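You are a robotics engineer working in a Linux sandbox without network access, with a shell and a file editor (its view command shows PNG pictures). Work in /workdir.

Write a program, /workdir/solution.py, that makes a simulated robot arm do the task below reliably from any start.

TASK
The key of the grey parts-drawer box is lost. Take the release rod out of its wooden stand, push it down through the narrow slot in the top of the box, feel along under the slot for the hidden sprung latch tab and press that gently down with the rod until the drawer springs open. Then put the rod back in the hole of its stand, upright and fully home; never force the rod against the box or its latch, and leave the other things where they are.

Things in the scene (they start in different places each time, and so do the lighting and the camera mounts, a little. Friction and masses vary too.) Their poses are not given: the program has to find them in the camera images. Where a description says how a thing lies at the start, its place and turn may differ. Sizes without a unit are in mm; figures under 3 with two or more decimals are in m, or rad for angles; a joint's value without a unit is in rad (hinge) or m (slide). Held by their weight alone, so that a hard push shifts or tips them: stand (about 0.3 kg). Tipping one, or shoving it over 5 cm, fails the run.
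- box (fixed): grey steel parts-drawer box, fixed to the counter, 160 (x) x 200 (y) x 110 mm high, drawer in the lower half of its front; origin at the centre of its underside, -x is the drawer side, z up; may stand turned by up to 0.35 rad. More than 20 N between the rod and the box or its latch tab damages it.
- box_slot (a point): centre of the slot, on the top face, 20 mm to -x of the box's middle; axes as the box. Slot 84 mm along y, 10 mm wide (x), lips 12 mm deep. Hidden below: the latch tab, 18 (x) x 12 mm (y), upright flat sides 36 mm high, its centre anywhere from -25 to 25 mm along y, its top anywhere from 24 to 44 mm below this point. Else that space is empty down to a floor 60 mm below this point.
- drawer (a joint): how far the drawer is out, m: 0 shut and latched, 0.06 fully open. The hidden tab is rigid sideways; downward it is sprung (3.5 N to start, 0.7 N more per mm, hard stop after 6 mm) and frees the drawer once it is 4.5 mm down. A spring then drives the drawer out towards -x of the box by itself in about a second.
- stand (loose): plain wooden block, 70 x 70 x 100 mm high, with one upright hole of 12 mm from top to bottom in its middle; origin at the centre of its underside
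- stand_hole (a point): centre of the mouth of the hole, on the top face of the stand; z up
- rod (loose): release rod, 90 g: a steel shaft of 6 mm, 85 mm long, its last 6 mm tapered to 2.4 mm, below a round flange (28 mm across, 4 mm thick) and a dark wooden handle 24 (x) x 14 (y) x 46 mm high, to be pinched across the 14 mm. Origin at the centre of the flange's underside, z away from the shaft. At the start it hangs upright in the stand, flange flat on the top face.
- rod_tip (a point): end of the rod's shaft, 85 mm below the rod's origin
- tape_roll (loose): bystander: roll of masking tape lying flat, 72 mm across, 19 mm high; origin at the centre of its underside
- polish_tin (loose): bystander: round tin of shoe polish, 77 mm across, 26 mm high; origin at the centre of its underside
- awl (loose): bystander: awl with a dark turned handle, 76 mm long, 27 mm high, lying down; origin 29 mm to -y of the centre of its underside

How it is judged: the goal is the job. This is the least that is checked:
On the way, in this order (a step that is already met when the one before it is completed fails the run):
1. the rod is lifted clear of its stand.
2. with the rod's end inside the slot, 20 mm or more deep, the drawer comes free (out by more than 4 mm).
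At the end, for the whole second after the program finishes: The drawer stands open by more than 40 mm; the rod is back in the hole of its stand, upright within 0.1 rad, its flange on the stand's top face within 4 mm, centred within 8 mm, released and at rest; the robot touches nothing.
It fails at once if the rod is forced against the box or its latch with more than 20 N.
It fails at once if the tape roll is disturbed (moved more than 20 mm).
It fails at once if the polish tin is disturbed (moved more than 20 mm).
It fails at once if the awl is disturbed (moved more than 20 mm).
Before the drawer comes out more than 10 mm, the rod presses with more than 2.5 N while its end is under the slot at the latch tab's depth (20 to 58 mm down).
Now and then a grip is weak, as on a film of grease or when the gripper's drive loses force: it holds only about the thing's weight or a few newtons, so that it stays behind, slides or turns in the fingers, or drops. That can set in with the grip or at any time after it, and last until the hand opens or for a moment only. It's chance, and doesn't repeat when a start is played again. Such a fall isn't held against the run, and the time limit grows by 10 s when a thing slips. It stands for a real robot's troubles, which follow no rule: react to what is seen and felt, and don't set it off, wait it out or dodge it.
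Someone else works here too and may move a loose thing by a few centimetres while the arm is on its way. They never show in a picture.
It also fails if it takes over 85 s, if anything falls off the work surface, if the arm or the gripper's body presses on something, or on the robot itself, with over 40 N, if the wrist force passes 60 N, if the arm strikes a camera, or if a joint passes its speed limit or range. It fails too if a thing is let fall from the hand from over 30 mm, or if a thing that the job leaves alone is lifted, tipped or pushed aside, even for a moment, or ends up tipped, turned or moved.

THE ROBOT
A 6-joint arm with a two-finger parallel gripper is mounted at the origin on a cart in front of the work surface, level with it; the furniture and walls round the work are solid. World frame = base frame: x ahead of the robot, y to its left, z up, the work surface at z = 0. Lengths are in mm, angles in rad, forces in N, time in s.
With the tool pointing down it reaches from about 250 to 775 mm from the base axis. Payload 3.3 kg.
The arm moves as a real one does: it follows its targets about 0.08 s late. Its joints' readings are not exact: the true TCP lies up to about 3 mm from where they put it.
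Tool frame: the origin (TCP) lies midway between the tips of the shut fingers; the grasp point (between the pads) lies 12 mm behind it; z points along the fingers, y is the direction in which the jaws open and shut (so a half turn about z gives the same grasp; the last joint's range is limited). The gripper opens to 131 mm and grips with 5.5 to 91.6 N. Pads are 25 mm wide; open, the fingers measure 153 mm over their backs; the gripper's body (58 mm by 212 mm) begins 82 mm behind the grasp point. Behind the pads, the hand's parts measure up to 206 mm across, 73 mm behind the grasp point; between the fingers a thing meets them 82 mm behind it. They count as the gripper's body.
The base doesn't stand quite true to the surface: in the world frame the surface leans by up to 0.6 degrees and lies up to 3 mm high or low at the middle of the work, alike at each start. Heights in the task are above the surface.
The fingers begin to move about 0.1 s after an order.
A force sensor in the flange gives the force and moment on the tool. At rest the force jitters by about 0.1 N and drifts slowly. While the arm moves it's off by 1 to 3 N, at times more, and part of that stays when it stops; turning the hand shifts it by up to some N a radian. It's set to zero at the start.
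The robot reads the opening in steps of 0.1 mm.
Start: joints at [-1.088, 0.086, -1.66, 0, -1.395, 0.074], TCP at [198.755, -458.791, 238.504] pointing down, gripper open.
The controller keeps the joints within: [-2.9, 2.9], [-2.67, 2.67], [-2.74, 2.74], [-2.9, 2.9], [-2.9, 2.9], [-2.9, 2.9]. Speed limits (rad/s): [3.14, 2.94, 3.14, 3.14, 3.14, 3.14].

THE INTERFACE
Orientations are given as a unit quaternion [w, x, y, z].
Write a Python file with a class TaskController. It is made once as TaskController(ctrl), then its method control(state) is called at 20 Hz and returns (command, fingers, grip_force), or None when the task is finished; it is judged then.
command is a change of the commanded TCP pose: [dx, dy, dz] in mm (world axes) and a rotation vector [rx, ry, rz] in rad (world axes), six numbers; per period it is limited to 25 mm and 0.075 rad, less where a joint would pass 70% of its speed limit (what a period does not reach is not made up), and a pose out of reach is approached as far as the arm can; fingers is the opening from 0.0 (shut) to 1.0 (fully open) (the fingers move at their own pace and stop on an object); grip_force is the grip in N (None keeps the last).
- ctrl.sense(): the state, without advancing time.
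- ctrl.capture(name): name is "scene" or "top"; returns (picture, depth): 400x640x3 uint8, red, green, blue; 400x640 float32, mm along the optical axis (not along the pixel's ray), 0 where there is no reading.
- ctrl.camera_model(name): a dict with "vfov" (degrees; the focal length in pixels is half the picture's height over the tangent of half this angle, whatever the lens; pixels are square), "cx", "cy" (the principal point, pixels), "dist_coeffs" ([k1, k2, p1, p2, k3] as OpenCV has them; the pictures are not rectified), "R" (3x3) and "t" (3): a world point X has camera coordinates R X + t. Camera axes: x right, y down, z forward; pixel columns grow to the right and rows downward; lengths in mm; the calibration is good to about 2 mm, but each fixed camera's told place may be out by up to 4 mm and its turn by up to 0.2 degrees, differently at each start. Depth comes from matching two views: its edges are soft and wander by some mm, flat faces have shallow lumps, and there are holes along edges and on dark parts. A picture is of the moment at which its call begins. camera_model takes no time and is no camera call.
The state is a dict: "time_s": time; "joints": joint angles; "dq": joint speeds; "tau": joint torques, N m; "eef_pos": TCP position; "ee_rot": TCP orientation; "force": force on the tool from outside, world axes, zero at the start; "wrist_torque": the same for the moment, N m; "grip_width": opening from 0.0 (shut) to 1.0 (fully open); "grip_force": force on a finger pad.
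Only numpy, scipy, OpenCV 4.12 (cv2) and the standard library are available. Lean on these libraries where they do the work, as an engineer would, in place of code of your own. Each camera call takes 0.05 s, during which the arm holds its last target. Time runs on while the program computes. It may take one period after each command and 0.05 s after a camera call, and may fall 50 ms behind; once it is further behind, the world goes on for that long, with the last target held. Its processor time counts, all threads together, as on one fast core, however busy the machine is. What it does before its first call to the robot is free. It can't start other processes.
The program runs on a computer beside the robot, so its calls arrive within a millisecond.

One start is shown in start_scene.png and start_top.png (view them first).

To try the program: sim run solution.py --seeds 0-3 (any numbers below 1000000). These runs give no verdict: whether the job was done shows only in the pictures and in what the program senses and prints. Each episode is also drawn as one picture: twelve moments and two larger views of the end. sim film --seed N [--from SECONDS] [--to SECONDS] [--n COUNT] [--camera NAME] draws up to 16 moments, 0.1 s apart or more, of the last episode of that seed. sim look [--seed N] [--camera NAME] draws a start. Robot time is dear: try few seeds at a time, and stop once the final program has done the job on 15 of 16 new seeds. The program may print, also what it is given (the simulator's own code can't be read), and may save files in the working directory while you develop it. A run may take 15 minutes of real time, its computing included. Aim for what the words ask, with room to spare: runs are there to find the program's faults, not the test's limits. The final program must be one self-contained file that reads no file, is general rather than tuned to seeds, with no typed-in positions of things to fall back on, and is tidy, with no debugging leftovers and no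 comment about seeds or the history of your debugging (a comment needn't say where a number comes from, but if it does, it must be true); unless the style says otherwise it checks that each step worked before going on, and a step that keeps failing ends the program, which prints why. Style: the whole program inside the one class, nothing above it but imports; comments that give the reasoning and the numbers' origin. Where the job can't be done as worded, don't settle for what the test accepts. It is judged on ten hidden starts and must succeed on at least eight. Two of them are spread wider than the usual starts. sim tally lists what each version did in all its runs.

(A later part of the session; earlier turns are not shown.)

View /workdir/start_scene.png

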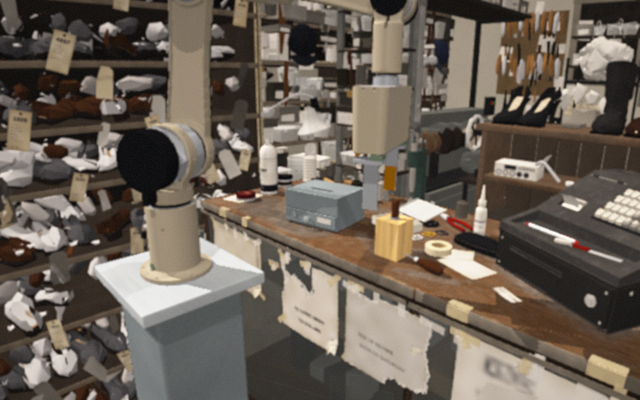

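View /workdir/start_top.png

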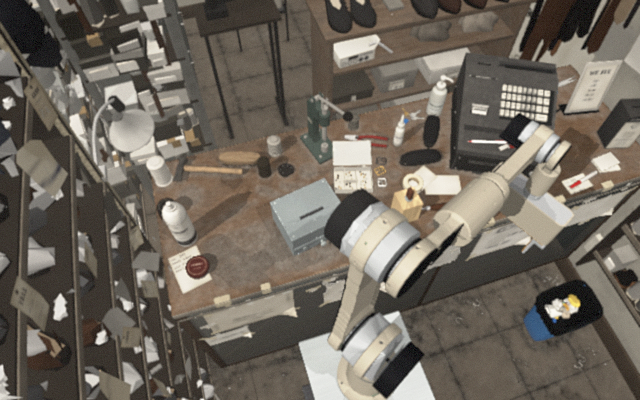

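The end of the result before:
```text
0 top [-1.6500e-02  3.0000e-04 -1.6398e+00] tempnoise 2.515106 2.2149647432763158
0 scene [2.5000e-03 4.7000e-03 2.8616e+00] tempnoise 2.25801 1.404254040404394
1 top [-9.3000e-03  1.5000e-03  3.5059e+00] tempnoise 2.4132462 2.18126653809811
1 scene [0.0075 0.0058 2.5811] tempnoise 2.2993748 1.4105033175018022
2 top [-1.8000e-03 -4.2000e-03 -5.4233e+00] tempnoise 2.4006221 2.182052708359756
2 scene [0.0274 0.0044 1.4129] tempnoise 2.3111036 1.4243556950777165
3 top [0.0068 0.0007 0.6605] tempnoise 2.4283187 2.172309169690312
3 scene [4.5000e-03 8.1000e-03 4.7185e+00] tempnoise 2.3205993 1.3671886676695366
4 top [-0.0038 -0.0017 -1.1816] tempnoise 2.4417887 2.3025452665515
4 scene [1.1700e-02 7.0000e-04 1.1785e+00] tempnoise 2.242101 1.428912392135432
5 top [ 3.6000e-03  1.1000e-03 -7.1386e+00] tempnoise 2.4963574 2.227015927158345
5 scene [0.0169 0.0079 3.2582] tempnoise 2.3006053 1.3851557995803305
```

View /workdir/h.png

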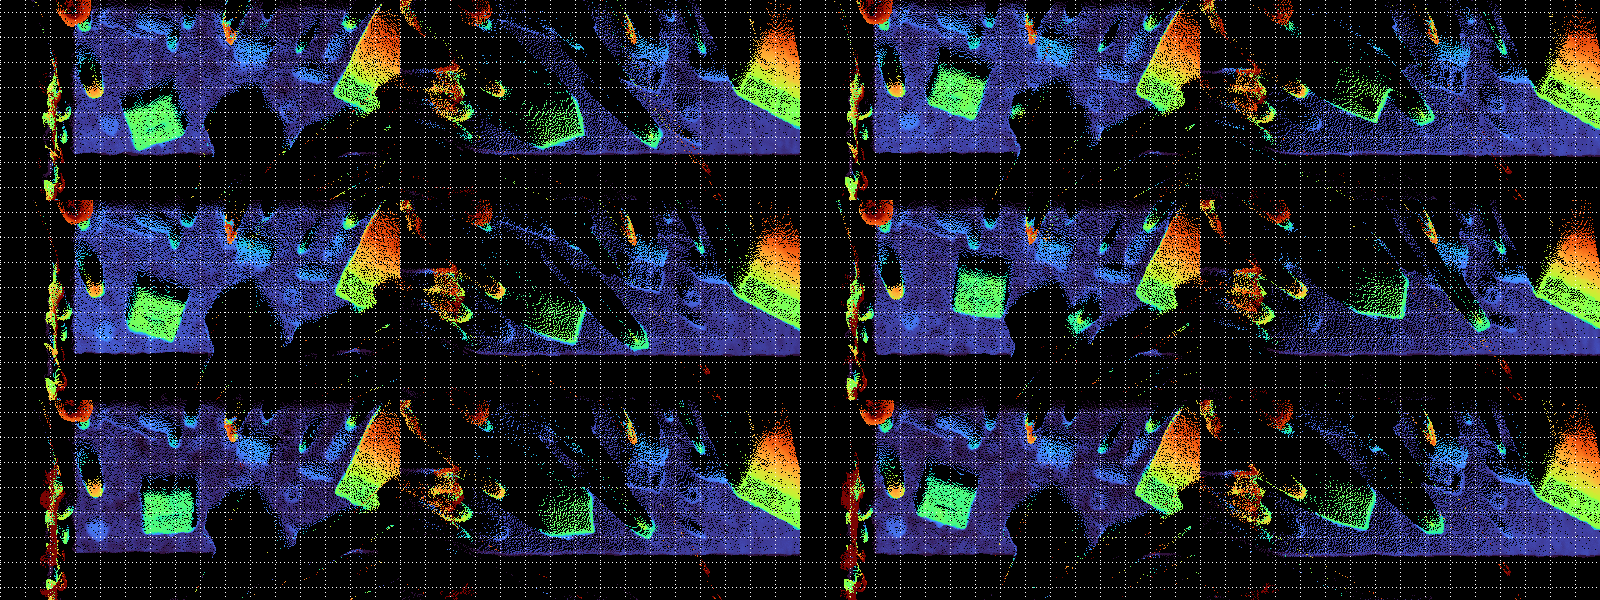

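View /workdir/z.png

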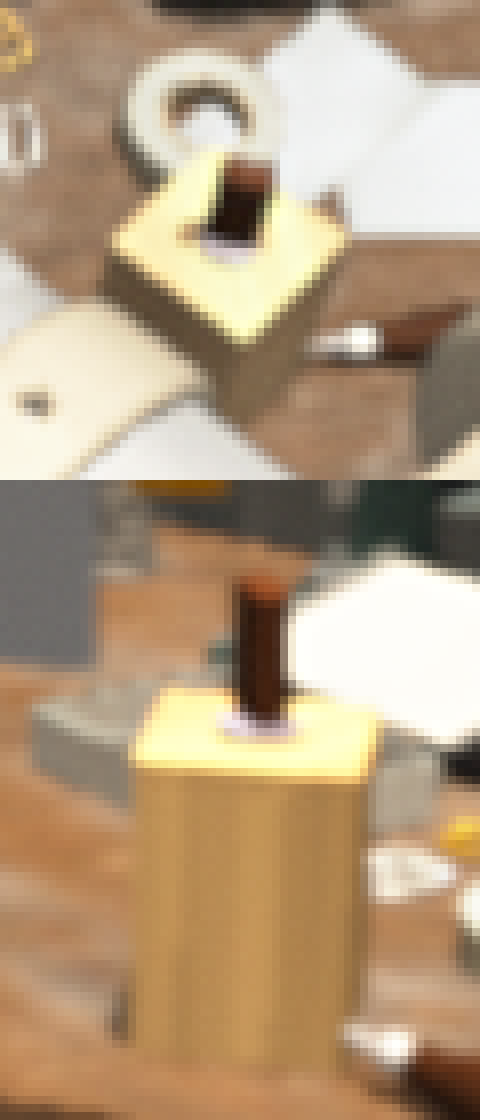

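```bash
cd /workdir; cat > ex.py <<'E'
import numpy as np, pickle, os
from scipy.spatial.transform import Rotation as Ro
class TaskController:
    def __init__(s, ctrl):
        s.c=ctrl; s.st=ctrl.sense(); s.p=s.st['eef_pos'].copy(); s.R=Ro.from_quat(s.st['ee_rot'],scalar_first=True)
        s.g=s.run(); s.log=[]; s.pics=[]; s.f=1.
    def down(s,yaw): return Ro.from_euler('z',yaw)*Ro.from_euler('x',np.pi)
    def mv(s,p,yaw,v=250):
        p0,R0=s.p.copy(),s.R; d=np.array(p,float)-p0; r=(s.down(yaw)*R0.inv()).as_rotvec()
        n=int(max(np.linalg.norm(d)/v*20,np.linalg.norm(r)/.04)*1.5)+4
        for i in range(1,n+1):
            u=i/n;u=u*u*(3-2*u); q=p0+u*d; R=Ro.from_rotvec(r*u)*R0
            c=np.r_[q-s.p,(R*s.R.inv()).as_rotvec()]; s.p,s.R=q,R; yield c
        for i in range(8): yield np.zeros(6)
    def lin(s,d,v):
        n=int(np.linalg.norm(d)/v*20)
        for i in range(n):
            s.p=s.p+np.array(d)/n; yield np.r_[np.array(d)/n,0,0,0]
        for i in range(12): yield np.zeros(6)
    def snap(s): s.pics.append((s.st,{n:s.c.capture(n) for n in('top','scene')}))
    def run(s):
        s.snap()
        yield from s.mv([120,-340,260],-1.3); s.snap()
        yield from s.mv([0,-450,260],-1.6); s.snap()
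        yield from s.mv([250,-350,300],-1.0)
        yield from s.mv([450,-170,260],0); s.snap()
        yield from s.mv([450,-170,260],-1.57); s.snap()
        yield from s.mv([480,150,260],0); s.snap()
        for d,v in (([0,0,-20],10),([0,0,20],20),([0,20,0],10),([0,-20,0],10),([10,0,0],5),([-10,0,0],5),([0,0,-8],4),([0,0,40],40)):
            yield from s.lin(d,v)
        pickle.dump((s.log,s.pics,{n:s.c.camera_model(n) for n in('top','scene')}),open('data/ex.pkl','wb'))
    def control(s,st):
        s.st=st; s.log.append((st,s.p.copy()))
        c=next(s.g,None)
        return None if c is None else (c,s.f,None)
E
sim run ex.py --seeds 1; cat > p.py <<'E'
import pickle,numpy as np,cv2
log,pics,m=pickle.load(open('data/ex.pkl','rb'))
r=[np.hstack([p['top'][0][80:340,200:520],p['scene'][0][70:330,200:520]])[...,::-1] for s,p in pics]
cv2.imwrite('z.png',cv2.resize(np.hstack([np.vstack(r[:3]),np.vstack(r[3:])]),None,fx=1.5,fy=1.5,interpolation=cv2.INTER_CUBIC))
for s,p in pics: print(s['joints'].round(2),s['eef_pos'].round(1),s['force'].round(2))
import matplotlib; matplotlib.use('Agg'); import matplotlib.pyplot as P
t=[s['time_s'] for s,_ in log]
f,a=P.subplots(4,figsize=(18,11))
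a[0].plot(t,[s['force'] for s,_ in log]);a[1].plot(t,[s['wrist_torque'] for s,_ in log]);a[2].plot(t,[s['eef_pos'] for s,_ in log]);a[3].plot(t,[np.clip(s['eef_pos']-p,-3,3) for s,p in log])
for x in a:x.grid()
P.tight_layout();P.savefig('pl.png')
E
python3 p.py
```

```text
seed 1: ran (35.51 s, 0.16 s of it while the program computed)
  peaks (forces smoothed over 0.04 s; joint_speed as a share of its limit): {'wrist_N': 1.26, 'joint_speed': 0.24}
seed 1 drawn, picture: /workdir/pics/film_7_1.png
1 run
[-1.09  0.09 -1.66  0.   -1.4   0.07] [ 198.7 -458.6  238.1] [0. 0. 0.]
[-1.13 -0.29 -1.96  0.   -1.47  0.17] [ 120.4 -340.4  261.1] [ 0.11 -0.21  0.39]
[-1.49 -0.05 -1.75  0.   -1.44  0.11] [-3.000e-01 -4.499e+02  2.596e+02] [-0.98  0.06  0.05]
[-0.28  0.03 -1.67 -0.   -1.44 -0.28] [ 449.9 -170.3  260.2] [ 1.32  3.23 -0.05]
[-0.28  0.03 -1.67 -0.   -1.44  1.29] [ 450.4 -170.2  260.6] [-0.96 -0.55  0.07]
[ 0.38  0.08 -1.62 -0.   -1.44  0.38] [480.  149.8 260.4] [ 1.13  3.17 -0.2 ]
Traceback (most recent call last):
  File "/workdir/p.py", line 6, in <module>
    import matplotlib; matplotlib.use('Agg'); import matplotlib.pyplot as P
    ^^^^^^^^^^^^^^^^^
ModuleNotFoundError: No module named 'matplotlib'
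```

```bash
cd /workdir; cat > plot.py <<'E'
import numpy as np,cv2
def plot(t,series,fn='pl.png',w=1800,h=250):
    t=np.array(t);out=[]
    for name,y in series:
        y=np.array(y,float).reshape(len(t),-1);im=np.full((h,w,3),255,np.uint8)
        lo,hi=y.min(),y.max();hi+=1e-6;X=lambda t_:60+(t_-t[0])/(t[-1]-t[0])*(w-70);Y=lambda v:h-15-(v-lo)/(hi-lo)*(h-30)
        st=10**np.floor(np.log10((hi-lo)/2)); st*=2 if (hi-lo)/st>10 else 1
        for v in np.arange(np.ceil(lo/st)*st,hi,st):
            cv2.line(im,(60,int(Y(v))),(w,int(Y(v))),(225,)*3);cv2.putText(im,'%.4g'%round(v,6),(2,int(Y(v))+4),0,.4,(0,0,0))
        for v in np.arange(np.ceil(t[0]),t[-1],1 if t[-1]-t[0]<40 else 2):
            cv2.line(im,(int(X(v)),0),(int(X(v)),h),(225,)*3);cv2.putText(im,'%d'%v,(int(X(v)),h-2),0,.4,(0,0,0))
        for k in range(y.shape[1]): cv2.polylines(im,[np.c_[X(t),Y(y[:,k])].astype(np.int32)],False,[(0,0,220),(0,150,0),(220,0,0),(0,0,0)][k%4],1,cv2.LINE_AA)
        cv2.putText(im,name,(70,14),0,.5,(0,0,0));out.append(im)
    cv2.imwrite(fn,np.vstack(out))
E
python3 - <<'E'
import pickle,numpy as np
from plot import plot
log,pics,m=pickle.load(open('data/ex.pkl','rb'))
plot([s['time_s'] for s,_ in log],[('F',[s['force'] for s,_ in log]),('M',[s['wrist_torque'] for s,_ in log]),('p',[s['eef_pos'] for s,_ in log]),('err',[np.clip(s['eef_pos']-p,-3,3) for s,p in log])])
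E
```

View /workdir/pl.png

View /workdir/z.png

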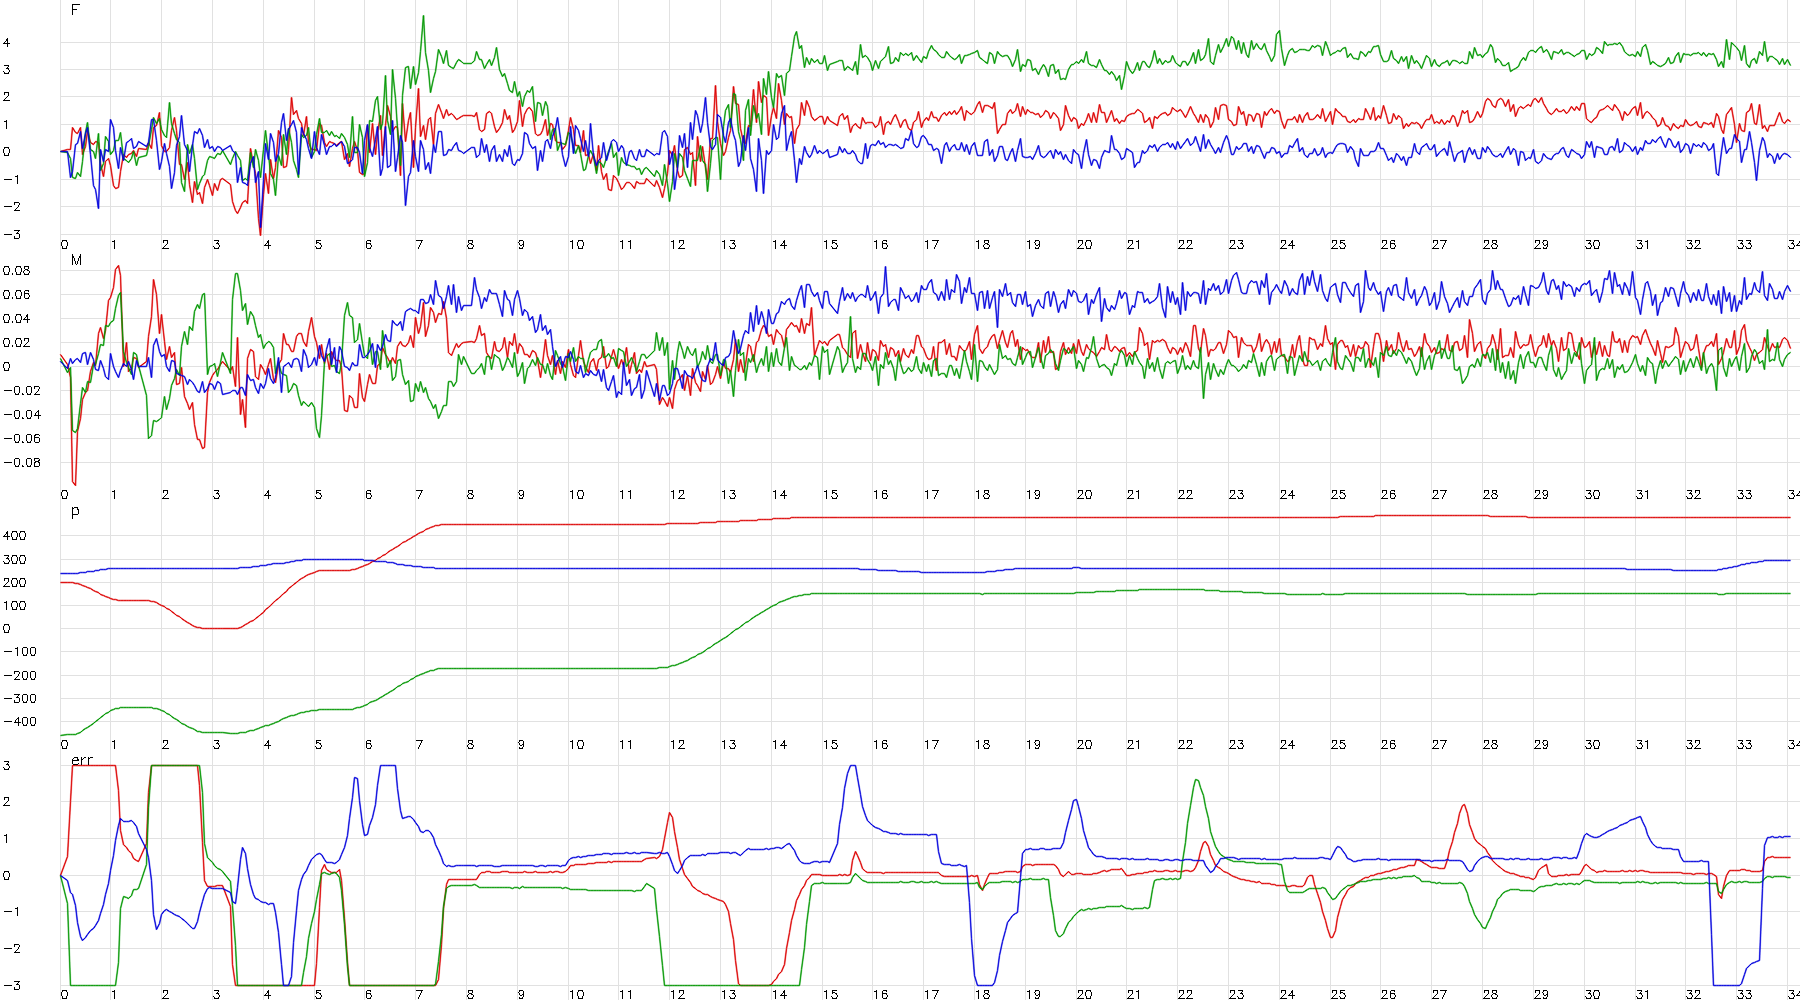

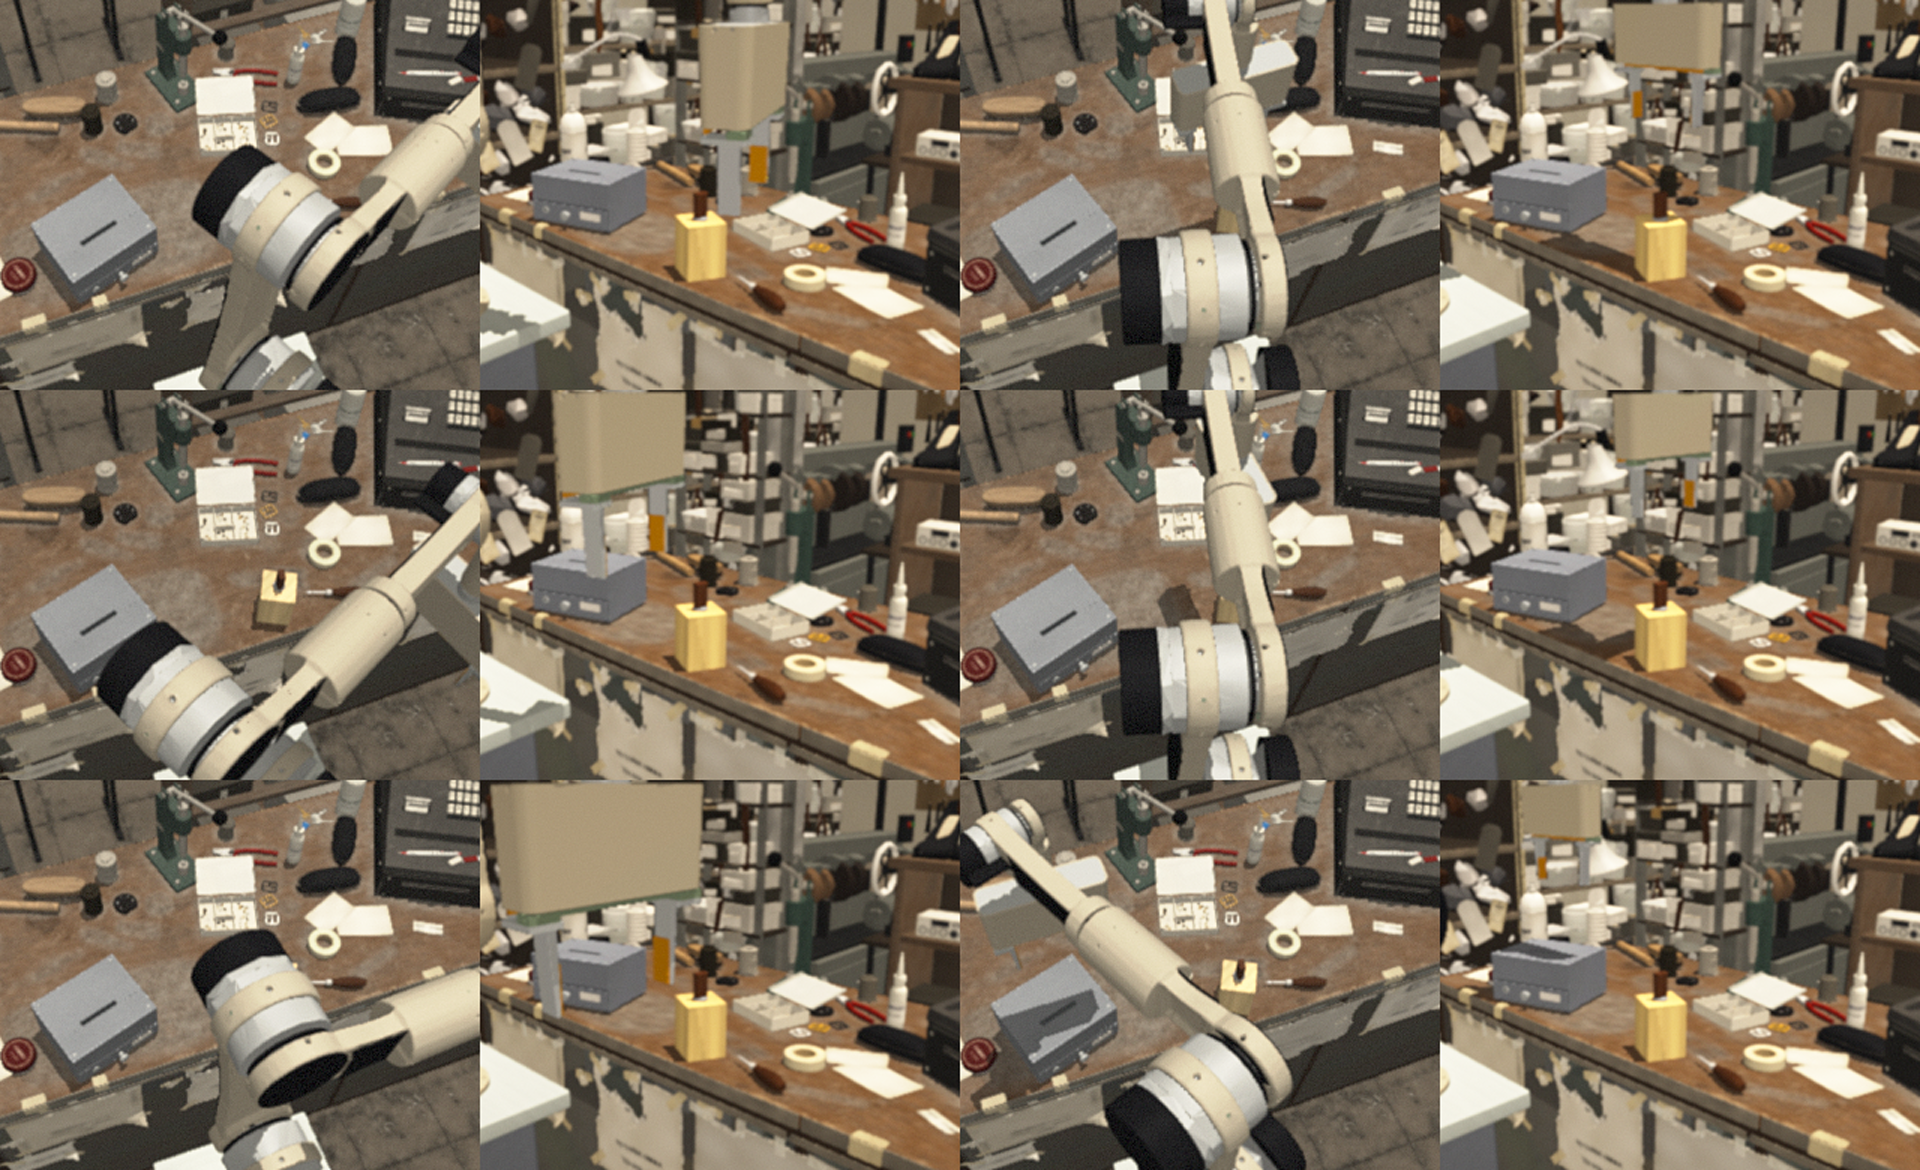

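```bash
cd /workdir; rm data/c*.pkl; python3 - <<'E'
s=open('ex.py').read()
a=s.index("    def run(s):");b=s.index("    def control")
s=s[:a]+'''    def run(s):
        s.snap();s.snap()
        yield from s.mv([70,-295,300],-1.3,400); s.snap();s.snap()
        m={n:s.c.camera_model(n) for n in('top','scene')}
        k=int(abs(m['top']['t'][0])*1000); print(k,s.st['joints'].round(2))
        pickle.dump((s.pics,m),open(f'data/v{k}.pkl','wb'))
'''+s[b:]
open('ex2.py','w').write(s)
E
sim run ex2.py --seeds 0-11 | grep -v -e peaks -e drawn -e printed; sim look --seed 1 --camera foo; python3 - <<'E'
import pickle,glob,numpy as np,cv2
r=[]
for f in sorted(glob.glob('data/v*.pkl')):
    p,m=pickle.load(open(f,'rb'))
    r.append(np.hstack([p[2][1]['top'][0][130:300,200:480],p[2][1]['scene'][0][130:300,240:480]])[...,::-1])
cv2.imwrite('z.png',cv2.resize(np.hstack([np.vstack(r[i:i+4]) for i in (0,4,8)]),None,fx=1.25,fy=1.25))
E
```

View /workdir/z.png

```text
seed 0: ran (3.1 s)
    159263 [-1.21 -0.45 -1.99  0.   -1.61  0.08]
seed 1: ran (3.1 s)
    156512 [-1.21 -0.45 -1.99  0.   -1.61  0.08]
seed 2: ran (3.1 s)
    157951 [-1.21 -0.45 -1.99  0.   -1.61  0.08]
seed 3: ran (3.1 s)
    150079 [-1.21 -0.45 -1.99  0.   -1.61  0.08]
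seed 4: ran (3.1 s)
    160733 [-1.21 -0.45 -1.99  0.   -1.61  0.08]
seed 5: ran (3.17 s, 0.07 s of it while the program computed)
    151836 [-1.21 -0.45 -1.99  0.   -1.61  0.08]
seed 6: ran (3.21 s, 0.11 s of it while the program computed)
    121139 [-1.21 -0.45 -1.99  0.   -1.61  0.08]
seed 7: ran (3.1 s)
    159408 [-1.21 -0.45 -1.99  0.   -1.61  0.08]
seed 8: ran (3.17 s, 0.07 s of it while the program computed)
    160111 [-1.21 -0.45 -1.99  0.   -1.61  0.08]
seed 9: ran (3.1 s)
    140039 [-1.21 -0.45 -1.99  0.   -1.61  0.08]
seed 10: ran (3.1 s)
    154318 [-1.21 -0.45 -1.99  0.   -1.61  0.08]
seed 11: ran (3.1 s)
    142128 [-1.21 -0.45 -1.99  0.   -1.61  0.08]
12 run
refused: cameras: scene, top
```

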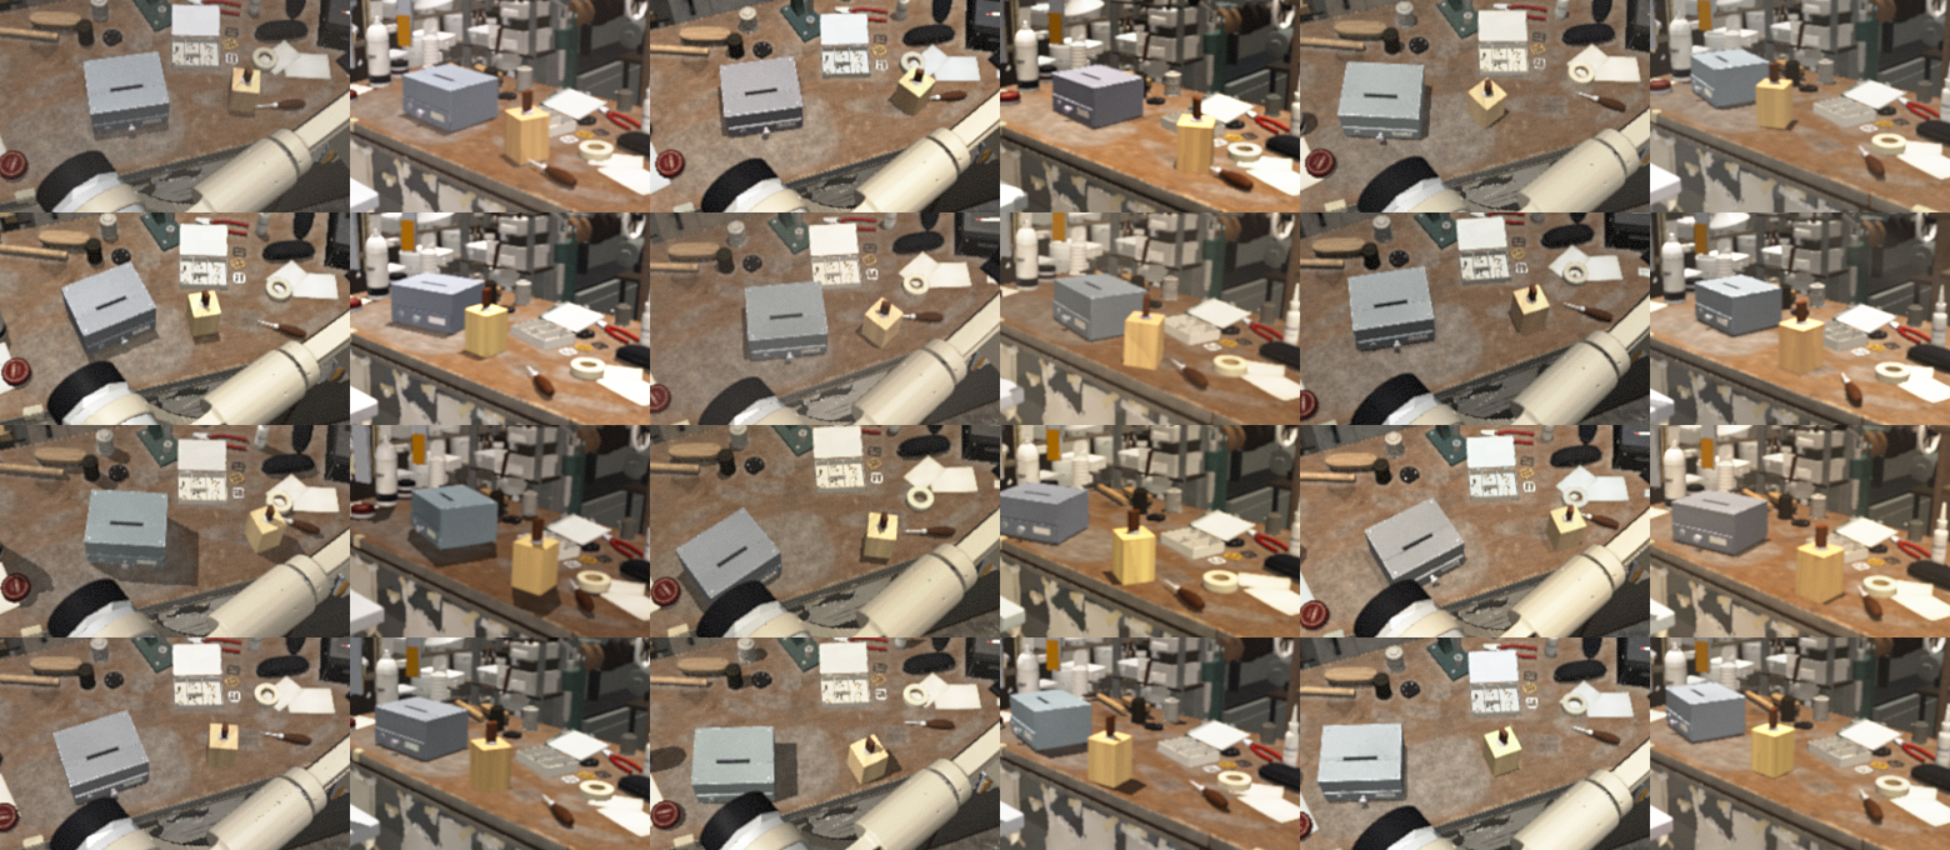

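```bash
cd /workdir; cat > vis.py <<'E'
import cv2
import numpy as np
from scipy import ndimage, optimize
from scipy.spatial.transform import Rotation
class V:
    BOX=(160.,200.,110.); STAND=(70.,70.,100.); HANDLE=(24.,14.,46.)
    def make_camera(self, m):
        f = 200 / np.tan(np.radians(m["vfov"]) / 2)
        K = np.array([[f, 0, m["cx"]], [0, f, m["cy"]], [0, 0, 1]])
        R, t, dist = np.array(m["R"]), np.array(m["t"], float), np.array(m["dist_coeffs"], float)
        pixels = np.mgrid[:400, :640][::-1].reshape(2, -1).T.astype(float)
        flat = cv2.undistortPoints(pixels[:, None], K, dist).reshape(400, 640, 2)
        rays = np.dstack([flat, np.ones((400, 640))]) @ R
        return dict(K=K, dist=dist, rvec=cv2.Rodrigues(R)[0], t=t, eye=-R.T @ t, rays=rays)
    def view(self,cam,shots):
        rgb=np.mean([s[0] for s in shots],0,dtype=np.float32)
        d=np.array([s[1] for s in shots]); n=(d>0).sum(0)
        depth=d.sum(0)/np.maximum(n,1)
        xyz=cam['eye']+cam['rays']*depth[...,None]
        xyz[n==0]=np.nan
        return dict(cam,rgb=rgb,xyz=xyz)
    @staticmethod
    def project(view, pts):
        uv = cv2.projectPoints(pts.reshape(-1, 3), view["rvec"], view["t"], view["K"], view["dist"])[0]
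        return uv.reshape(pts.shape[:-1] + (2,))
    @staticmethod
    def colour(view, uv):
        uv=uv.astype(np.float32)
        return cv2.remap(view['rgb'],uv.reshape(len(uv),-1,2),None,cv2.INTER_LINEAR).reshape(uv.shape[:-1]+(3,))
    @staticmethod
    def place(pts,pose):
        c,s=np.cos(pose[2]),np.sin(pose[2])
        return pts@np.array([[c,s,0],[-s,c,0],[0,0,1]])+[pose[0],pose[1],0]
    def block_edges(self,view,pose,size,z0=0.,foot=True):
        sx,sy,h=size
        c=np.array([[1,-1],[1,1],[-1,1],[-1,-1]])*[sx/2,sy/2]
        mid=(c+np.roll(c,-1,0))/2
        P=self.place(np.c_[mid,np.zeros(4)],pose)[:,:2]
        seen=((P-pose[:2])*(view['eye'][:2]-P)).sum(1)>0
        E=[]
        for i in range(4):
            a,b=c[i],c[(i+1)%4]
            E.append([[*a,z0+h],[*b,z0+h]])
            if seen[i] and foot: E.append([[*a,z0],[*b,z0]])
            if seen[i] or seen[i-1]: E.append([[*a,z0],[*a,z0+h]])
        return np.array(E)
    def edge_score(self,view,ends):
        uv=self.project(view,ends)
        d=uv[:,1]-uv[:,0]; L=np.linalg.norm(d,axis=1)
        n=(d[:,::-1]*[1,-1]/L[:,None])[:,None]
        p=uv[:,:1]+np.linspace(.1,.9,16)[:,None]*d[:,None]
        step=self.colour(view,p+.7*n)-self.colour(view,p-.7*n)
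        return np.sqrt(np.linalg.norm(step,axis=2)+5).mean(1)@L/L.sum()
    def refine(self,score,start,steps):
        start,steps=np.array(start,float),np.array(steps,float)
        n=len(start)
        r=optimize.minimize(lambda u:-score(start+u*steps),np.zeros(n),method='Nelder-Mead',options=dict(initial_simplex=np.vstack([np.zeros(n),np.eye(n)])-.25,xatol=.03,fatol=.01))
        return start+r.x*steps,-r.fun
    def blobs(self,mask):
        n,lab=cv2.connectedComponents(cv2.morphologyEx(mask.astype(np.uint8),cv2.MORPH_CLOSE,np.ones((3,3))))
        return [(lab==i)&mask for i in np.flatnonzero(np.bincount(lab.ravel())>100) if i]
    def on_plane(self,view,mask,z):
        r=view['rays'][mask]
        return (view['eye']+r*((z-view['eye'][2])/r[:,2:]))[:,:2]
    def bench(self,view,lo,hi):
        x,y,z=np.moveaxis(view['xyz'],2,0)
        return (x>250)&(np.hypot(x,y)<800)&(z>lo)&(z<hi)
    def woody(self,view):
        h,s,v=np.moveaxis(cv2.cvtColor(view['rgb']/255,cv2.COLOR_RGB2HSV),2,0)
        return (h>22)&(h<70)&(s>.15)&(v>.25)
    def find_box(self,view):
        best=None
        for b in self.blobs(self.bench(view,90,130)):
            z=view['xyz'][...,2]
            b=b&(abs(z-np.median(z[b]))<9)
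            if b.sum()<1000: continue
            c,(w,l),a=cv2.minAreaRect(self.on_plane(view,b,110).astype(np.float32))
            if w>l: w,l,a=l,w,a+90
            miss=abs(w-160)+abs(l-200)
            if best is None or miss<best[0]: best=miss,np.array([*c,np.radians((a+90)%180-90)])
        print('box miss',best[0])
        pose=best[1]
        return self.fit_box(view,pose)
    def fit_box(self,view,pose):
        E=self.block_edges(view,pose,self.BOX,foot=False)
        slot=self.block_edges(view,pose,(10,84,0),110,False); slot=slot[(slot[:,0]!=slot[:,1]).any(1)]+[-20,0,0]
        E=np.vstack([E,slot,slot])
        soft=dict(view,rgb=cv2.GaussianBlur(view['rgb'],(0,0),1.5))
        pose,_=self.refine(lambda p:self.edge_score(soft,self.place(E[:-8],p)),pose,(4,4,.03))
        return self.refine(lambda p:self.edge_score(view,self.place(E,p)),pose,(2,2,.02))
    def find_stand(self,view,near=None):
        best=None
        mask=self.bench(view,30,112)&self.woody(view)
        for b in self.blobs(mask):
            p=view['xyz'][b]; p=p[::len(p)//300+1]
            if np.ptp(p[:,:2],axis=0).max()>160 or p[:,2].max()<85: continue
            def gap(q):
                d=abs(self.place(p-[q[0],q[1],0],(0,0,-q[2])))-[35,35,100]
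                return np.linalg.norm(np.maximum(d,0),axis=1)+np.minimum(d.max(1),0)
            c=p[:,:2].mean(0); away=c-view['eye'][:2]; c=c+20*away/np.linalg.norm(away)
            fits=[optimize.least_squares(gap,[*c,a],loss='soft_l1',f_scale=3,x_scale=[1,1,.02],max_nfev=15) for a in (0,.52,1.05)]
            f=min(fits,key=lambda f:f.cost)
            merit=b.sum()*(abs(f.fun)<5).mean()**3
            print('   cand',f.x.round(2),b.sum(),(abs(f.fun)<5).mean().round(2))
            if best is None or merit>best[0]: best=merit,f.x
        return self.fit_stand(view,best[1])
    def fit_stand(self,view,pose):
        soft=dict(view,rgb=cv2.GaussianBlur(view['rgb'],(0,0),1.2))
        out=[]
        for turn in (-.2,0,.2):
            q=pose+[0,0,turn]
            for v,steps in ((soft,(5,5,.1)),(view,(2,2,.04))):
                E=self.block_edges(view,q,self.STAND)
                q,s=self.refine(lambda p:self.edge_score(v,self.place(E,p)),q,steps)
            out.append((s,q))
        s,q=max(out,key=lambda o:o[0])
        return q,s
    def handle_scores(self,view,xy,yaws):
        out=[]
        for a in yaws:
            q=np.array([*xy,a]); E=self.block_edges(view,q,self.HANDLE,104)
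            ends=self.place(E,q)
            hull=cv2.convexHull(self.project(view,ends).reshape(-1,2).astype(np.float32))[:,0]
            d=np.roll(hull,-1,0)-hull; L=np.linalg.norm(d,axis=1); n=(d[:,::-1]*[1,-1]/L[:,None])[:,None]
            p=hull[:,None]+np.linspace(.1,.9,8)[:,None]*d[:,None]
            best=0
            sh=np.mgrid[-.5:.6:.25,-.5:.6:.25].reshape(2,-1).T[:,None,None]
            g=(self.colour(view,p+sh+.7*n)-self.colour(view,p+sh-.7*n))
            g=np.sqrt(np.linalg.norm(g,axis=-1)+5).mean(-1)@L/L.sum()
            out.append(g.max())
        return np.array(out)
if __name__=="__main__":
  import pickle,glob,time
  v=V();tiles=[]
  for f in sorted(glob.glob('data/v*.pkl')):
    p,m=pickle.load(open(f,'rb'))
    W={n:v.view(v.make_camera(m[n]),[p[2][1][n],p[3][1][n]]) for n in m}
    t=time.time()
    b,s=v.find_box(W['top']); b2,s2=v.fit_box(W['scene'],b)
    st={n:v.find_stand(W[n]) for n in W}
    yaws=np.radians(np.arange(0,180,5.))
    H={n:v.handle_scores(W[n],st[n][0][:2],yaws) for n in W}
    hy=yaws[np.argmax(H['top']+H['scene'])]
    print(f,'box',b.round(2),(b2-b).round(3),'stand',st['top'][0].round(2),(st['scene'][0]-st['top'][0]).round(2),np.round([s,s2,st['top'][1],st['scene'][1]],1),'handle',np.degrees([hy,yaws[H['top'].argmax()],yaws[H['scene'].argmax()]]),round(time.time()-t,2))
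    row=[]
    for n in W:
        w=W[n];q=st[n][0];c=v.project(w,np.array([[*q[:2],80.]]))[0].astype(int)-[24,32]
        im=cv2.resize(w['rgb'][c[1]:c[1]+64,c[0]:c[0]+48,::-1].astype(np.uint8),None,fx=5,fy=5,interpolation=cv2.INTER_CUBIC)
        h=np.array([*q[:2],hy])
        for e in np.vstack([v.place(v.block_edges(w,q,v.STAND),q),v.place(v.block_edges(w,h,v.HANDLE,104),h)]):
            cv2.polylines(im,[((v.project(w,e)-c+.5)*5-.5).round().astype(np.int32)],False,(255,255,0),1)
        row.append(im)
    tiles.append(np.hstack(row))
  cv2.imwrite('z.png',np.vstack([np.hstack(tiles[i:i+4]) for i in (0,4,8)]))
E
python3 vis.py
```

View /workdir/z.png

```text
box miss 17.35418701171875
   cand [ 474.08 -267.97    1.25] 591 0.78
   cand [403.25 570.69   1.38] 122 0.75
Traceback (most recent call last):
  File "/workdir/vis.py", line 140, in <module>
    st={n:v.find_stand(W[n]) for n in W}
          ~~~~~~~~~~~~^^^^^^
  File "/workdir/vis.py", line 106, in find_stand
    return self.fit_stand(view,best[1])
                               ~~~~^^^
TypeError: 'NoneType' object is not subscriptable
```

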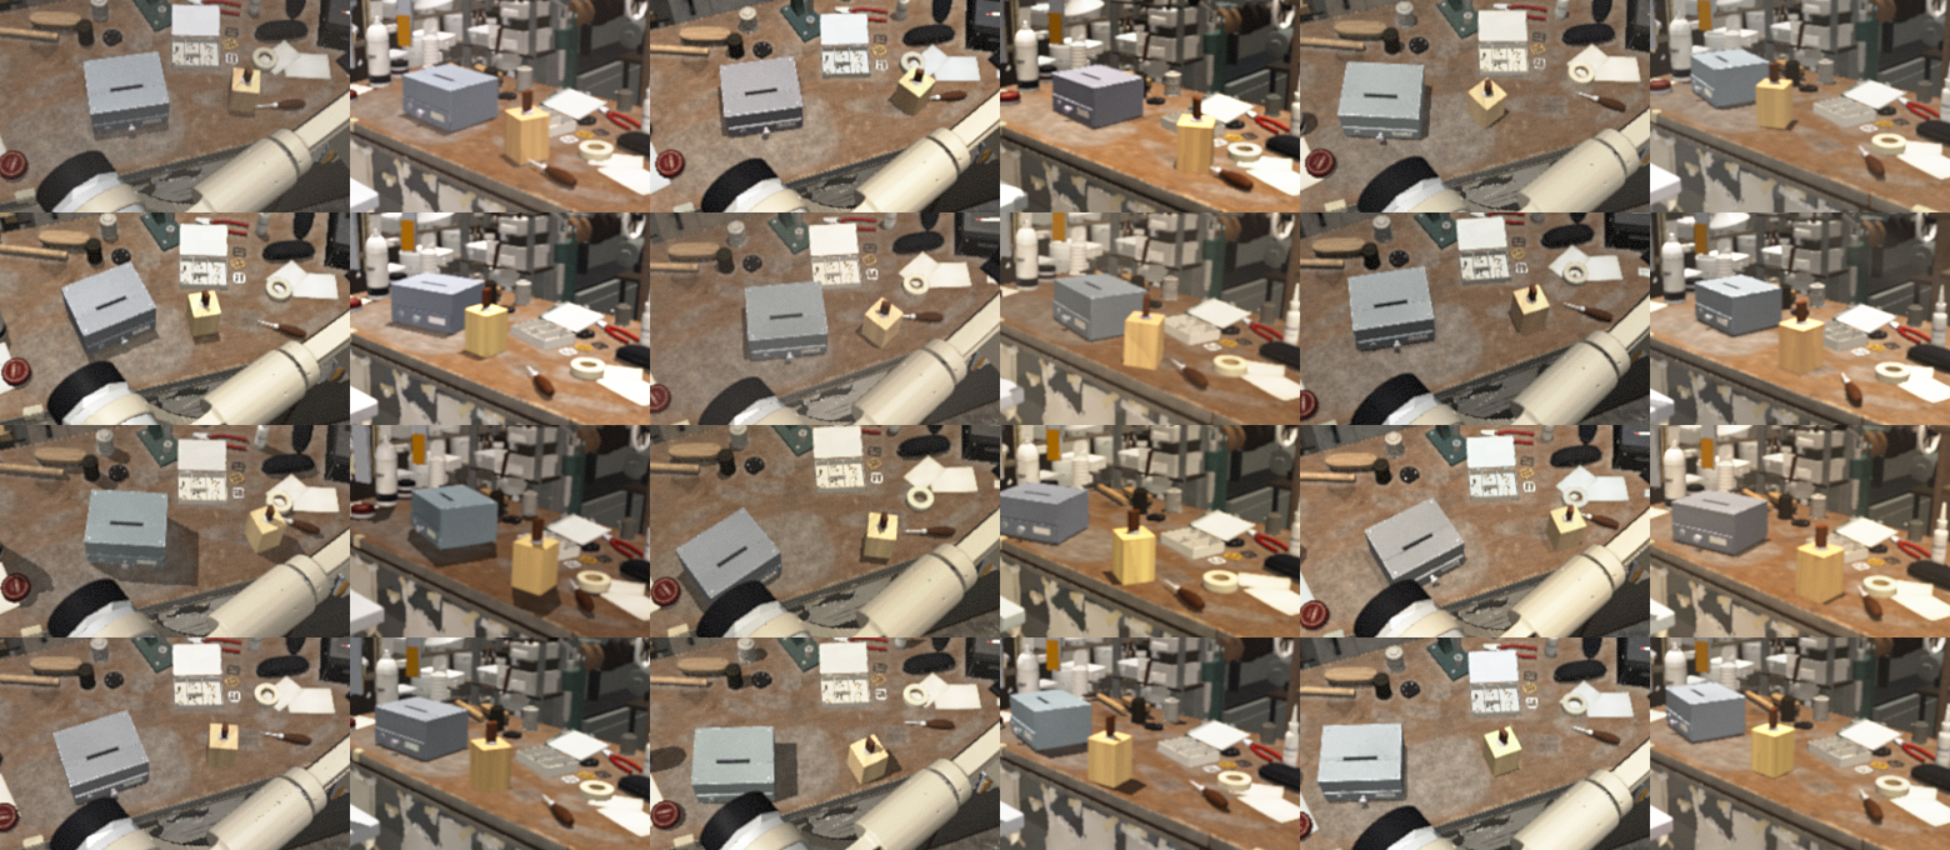

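```bash
cd /workdir; python3 - <<'E'
s=open('vis.py').read()
a=s.index("        for b in self.blobs(mask):");b=s.index("            def gap")
s=s[:a]+'''        pts=view['xyz'][mask]
        if near is not None: pts=pts[np.linalg.norm(pts[:,:2]-near,axis=1)<150]
        for _ in range(3):
            if len(pts)<100: break
            tree=spatial.cKDTree(pts[:,:2]); some=pts[::10,:2]
            c=some[tree.query_ball_point(some,45,return_length=True).argmax()]
            c=pts[tree.query_ball_point(c,55),:2].mean(0)
            b=np.linalg.norm(pts[:,:2]-c,axis=1)<65
            p,pts=pts[b],pts[~b]
            p=p[::len(p)//300+1]
            if len(p)<100 or p[:,2].max()<85: continue
'''+s[b:]
s=s.replace("ndimage, optimize","ndimage, optimize, spatial").replace("st={n:v.find_stand(W[n]) for n in W}","st={'top':v.find_stand(W['top'])}; st['scene']=v.find_stand(W['scene'],st['top'][0][:2])")
open('vis.py','w').write(s)
E
python3 vis.py
```

View /workdir/z.png

```text
box miss 17.35418701171875
   cand [ 4.7340e+02 -2.6767e+02 -3.0000e-01] 554 0.82
   cand [410.3  571.26   1.1 ] 166 0.64
   cand [ 476.54 -259.39    1.17] 986 0.97
data/v121139.pkl box [ 5.4149e+02  4.2630e+01 -9.0000e-02] [1.378 3.413 0.006] stand [ 4.7346e+02 -2.6377e+02 -4.0000e-01] [-0.8   4.62  1.62] [9.9 8.3 7.4 6.6] handle [ 55. 170.  20.] 0.61
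box miss 1.835418701171875
   cand [ 497.18 -133.1     1.46] 482 0.78
   cand [420.26 575.01   0.76] 201 0.52
   cand [ 4.8532e+02 -1.3372e+02 -9.0000e-02] 805 0.93
data/v140039.pkl box [5.6598e+02 1.0630e+02 1.9000e-01] [ 1.826  9.947 -0.024] stand [ 492.02 -132.06    1.51] [-0.98  6.02 -1.62] [10.9  8.4  8.4  6.9] handle [ 10. 175.  30.] 0.56
box miss 10.871917724609375
   cand [ 445.73 -295.16    1.76] 593 0.72
   cand [408.4  570.46   0.72] 229 0.51
   cand [567.81 594.11   1.07] 127 0.54
   cand [ 4.4337e+02 -2.9043e+02  2.2000e-01] 953 0.92
data/v142128.pkl box [ 5.3279e+02  5.5910e+01 -3.3000e-01] [-6.326 -9.576 -0.015] stand [ 440.87 -289.64    1.71] [-4.85 -6.59 -1.59] [9.4 7.4 7.6 7. ] handle [165. 165.  60.] 0.54
box miss 6.826995849609375
   cand [ 446.51 -186.04    0.95] 488 0.58
   cand [409.56 564.44   0.57] 263 0.51
   cand [ 4.4240e+02 -1.7564e+02 -3.8000e-01] 798 0.89
data/v150079.pkl box [4.9684e+02 1.2883e+02 6.0000e-02] [-7.235 -5.233 -0.01 ] stand [ 440.74 -179.2     1.14] [-6.86 -1.89 -1.54] [9.9 8.2 7.9 5.9] handle [155. 155. 135.] 0.48
box miss 19.580474853515625
   cand [ 468.02 -321.      0.5 ] 575 0.79
   cand [4.0818e+02 5.7031e+02 3.9000e-01] 200 0.58
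   cand [ 4.6593e+02 -3.1288e+02  3.5000e-01] 823 0.92
data/v151836.pkl box [ 5.6918e+02  8.1070e+01 -1.6000e-01] [-2.432 -5.265 -0.015] stand [ 462.18 -314.67    0.51] [-1.8  -7.25  0.04] [10.6  9.2  8.   6.9] handle [45. 55. 40.] 0.54
box miss 3.509552001953125
   cand [ 425.46 -228.68    0.45] 561 0.72
   cand [413.67 568.86   0.57] 226 0.45
   cand [ 425.54 -224.43    0.44] 921 0.94
data/v154318.pkl box [ 5.1338e+02  1.0140e+01 -2.5000e-01] [ 9.245e+00  4.383e+00 -3.000e-03] stand [ 420.86 -223.68    0.46] [ 7.15  2.06 -0.01] [8.8 6.7 8.  7.4] handle [45. 55. 40.] 0.59
box miss 9.841049194335938
   cand [ 403.23 -200.31    1.02] 593 0.7
   cand [402.26 575.51   0.78] 230 0.49
   cand [601.96 423.53   0.91] 119 0.71
   cand [ 406.54 -203.07    1.12] 956 0.97
data/v156512.pkl box [4.5681e+02 1.8422e+02 3.1000e-01] [-1.494 -7.632 -0.013] stand [ 401.11 -197.02    1.07] [ 3.11 -9.21  0.03] [9.1 7.  9.2 7.5] handle [135. 155.  15.] 0.67
box miss 21.950286865234375
   cand [ 3.9558e+02 -1.5306e+02  2.5000e-01] 636 0.87
   cand [410.28 569.9    1.53] 180 0.56
   cand [ 390.84 -149.57    1.77] 890 0.96
data/v157951.pkl box [ 4.8866e+02  1.7440e+02 -2.8000e-01] [-4.937  5.224 -0.009] stand [ 3.9728e+02 -1.5235e+02  1.6000e-01] [-6.69  1.28  1.6 ] [10.   7.9  9.   7.2] handle [35.  0. 35.] 0.53
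box miss 11.88677978515625
   cand [ 5.0086e+02 -8.9700e+01  4.4000e-01] 576 0.92
   cand [415.22 572.45   0.72] 181 0.5
   cand [ 4.911e+02 -8.935e+01  4.100e-01] 731 0.92
data/v159263.pkl box [ 5.7795e+02  1.7006e+02 -3.3000e-01] [ 2.615  0.173 -0.021] stand [ 4.9745e+02 -8.4890e+01  4.4000e-01] [ 1.93  1.05 -0.  ] [10.   8.1  7.8  6.7] handle [175. 175.  70.] 0.49
box miss 6.4686431884765625
   cand [ 4.5521e+02 -2.2681e+02 -3.0000e-02] 633 0.87
   cand [4.2489e+02 5.7103e+02 1.7000e-01] 184 0.55
   cand [ 4.4735e+02 -2.3023e+02 -5.0000e-02] 837 0.92
data/v159408.pkl box [ 5.7936e+02  1.0670e+02 -1.9000e-01] [-10.961 -12.088  -0.028] stand [ 4.5197e+02 -2.2738e+02 -4.0000e-02] [-15.93 -10.33  -0.1 ] [10.2  9.2  8.   5.9] handle [170. 165.  15.] 0.52
box miss 20.645950317382812
   cand [ 4.2013e+02 -3.0328e+02 -6.0000e-02] 612 0.87
   cand [603.56 418.33   0.61] 234 0.8
   cand [4.3888e+02 5.4600e+02 2.6000e-01] 268 0.32
   cand [ 4.2375e+02 -3.0012e+02 -2.0000e-02] 1032 0.97
data/v160111.pkl box [4.9184e+02 8.9080e+01 2.0000e-01] [ 4.409e+00  1.886e+00 -2.000e-03] stand [ 4.1667e+02 -3.0125e+02 -2.0000e-02] [ 3.26  1.02 -0.03] [10.2  7.6  7.7  5.8] handle [150. 150.  65.] 0.58
box miss 11.825698852539062
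   cand [ 4.5369e+02 -1.3002e+02  8.0000e-02] 536 0.8
   cand [ 3.9776e+02  5.7047e+02 -2.0000e-02] 161 0.62
   cand [ 4.5416e+02 -1.3144e+02 -3.0000e-02] 884 0.93
data/v160733.pkl box [ 5.3369e+02  2.1333e+02 -3.0000e-01] [-0.479 -2.057 -0.008] stand [ 4.5069e+02 -1.2890e+02  5.0000e-02] [ 3.64 -0.02 -0.01] [11.4  8.3  8.7  6.4] handle [30.  0. 30.] 0.52
```

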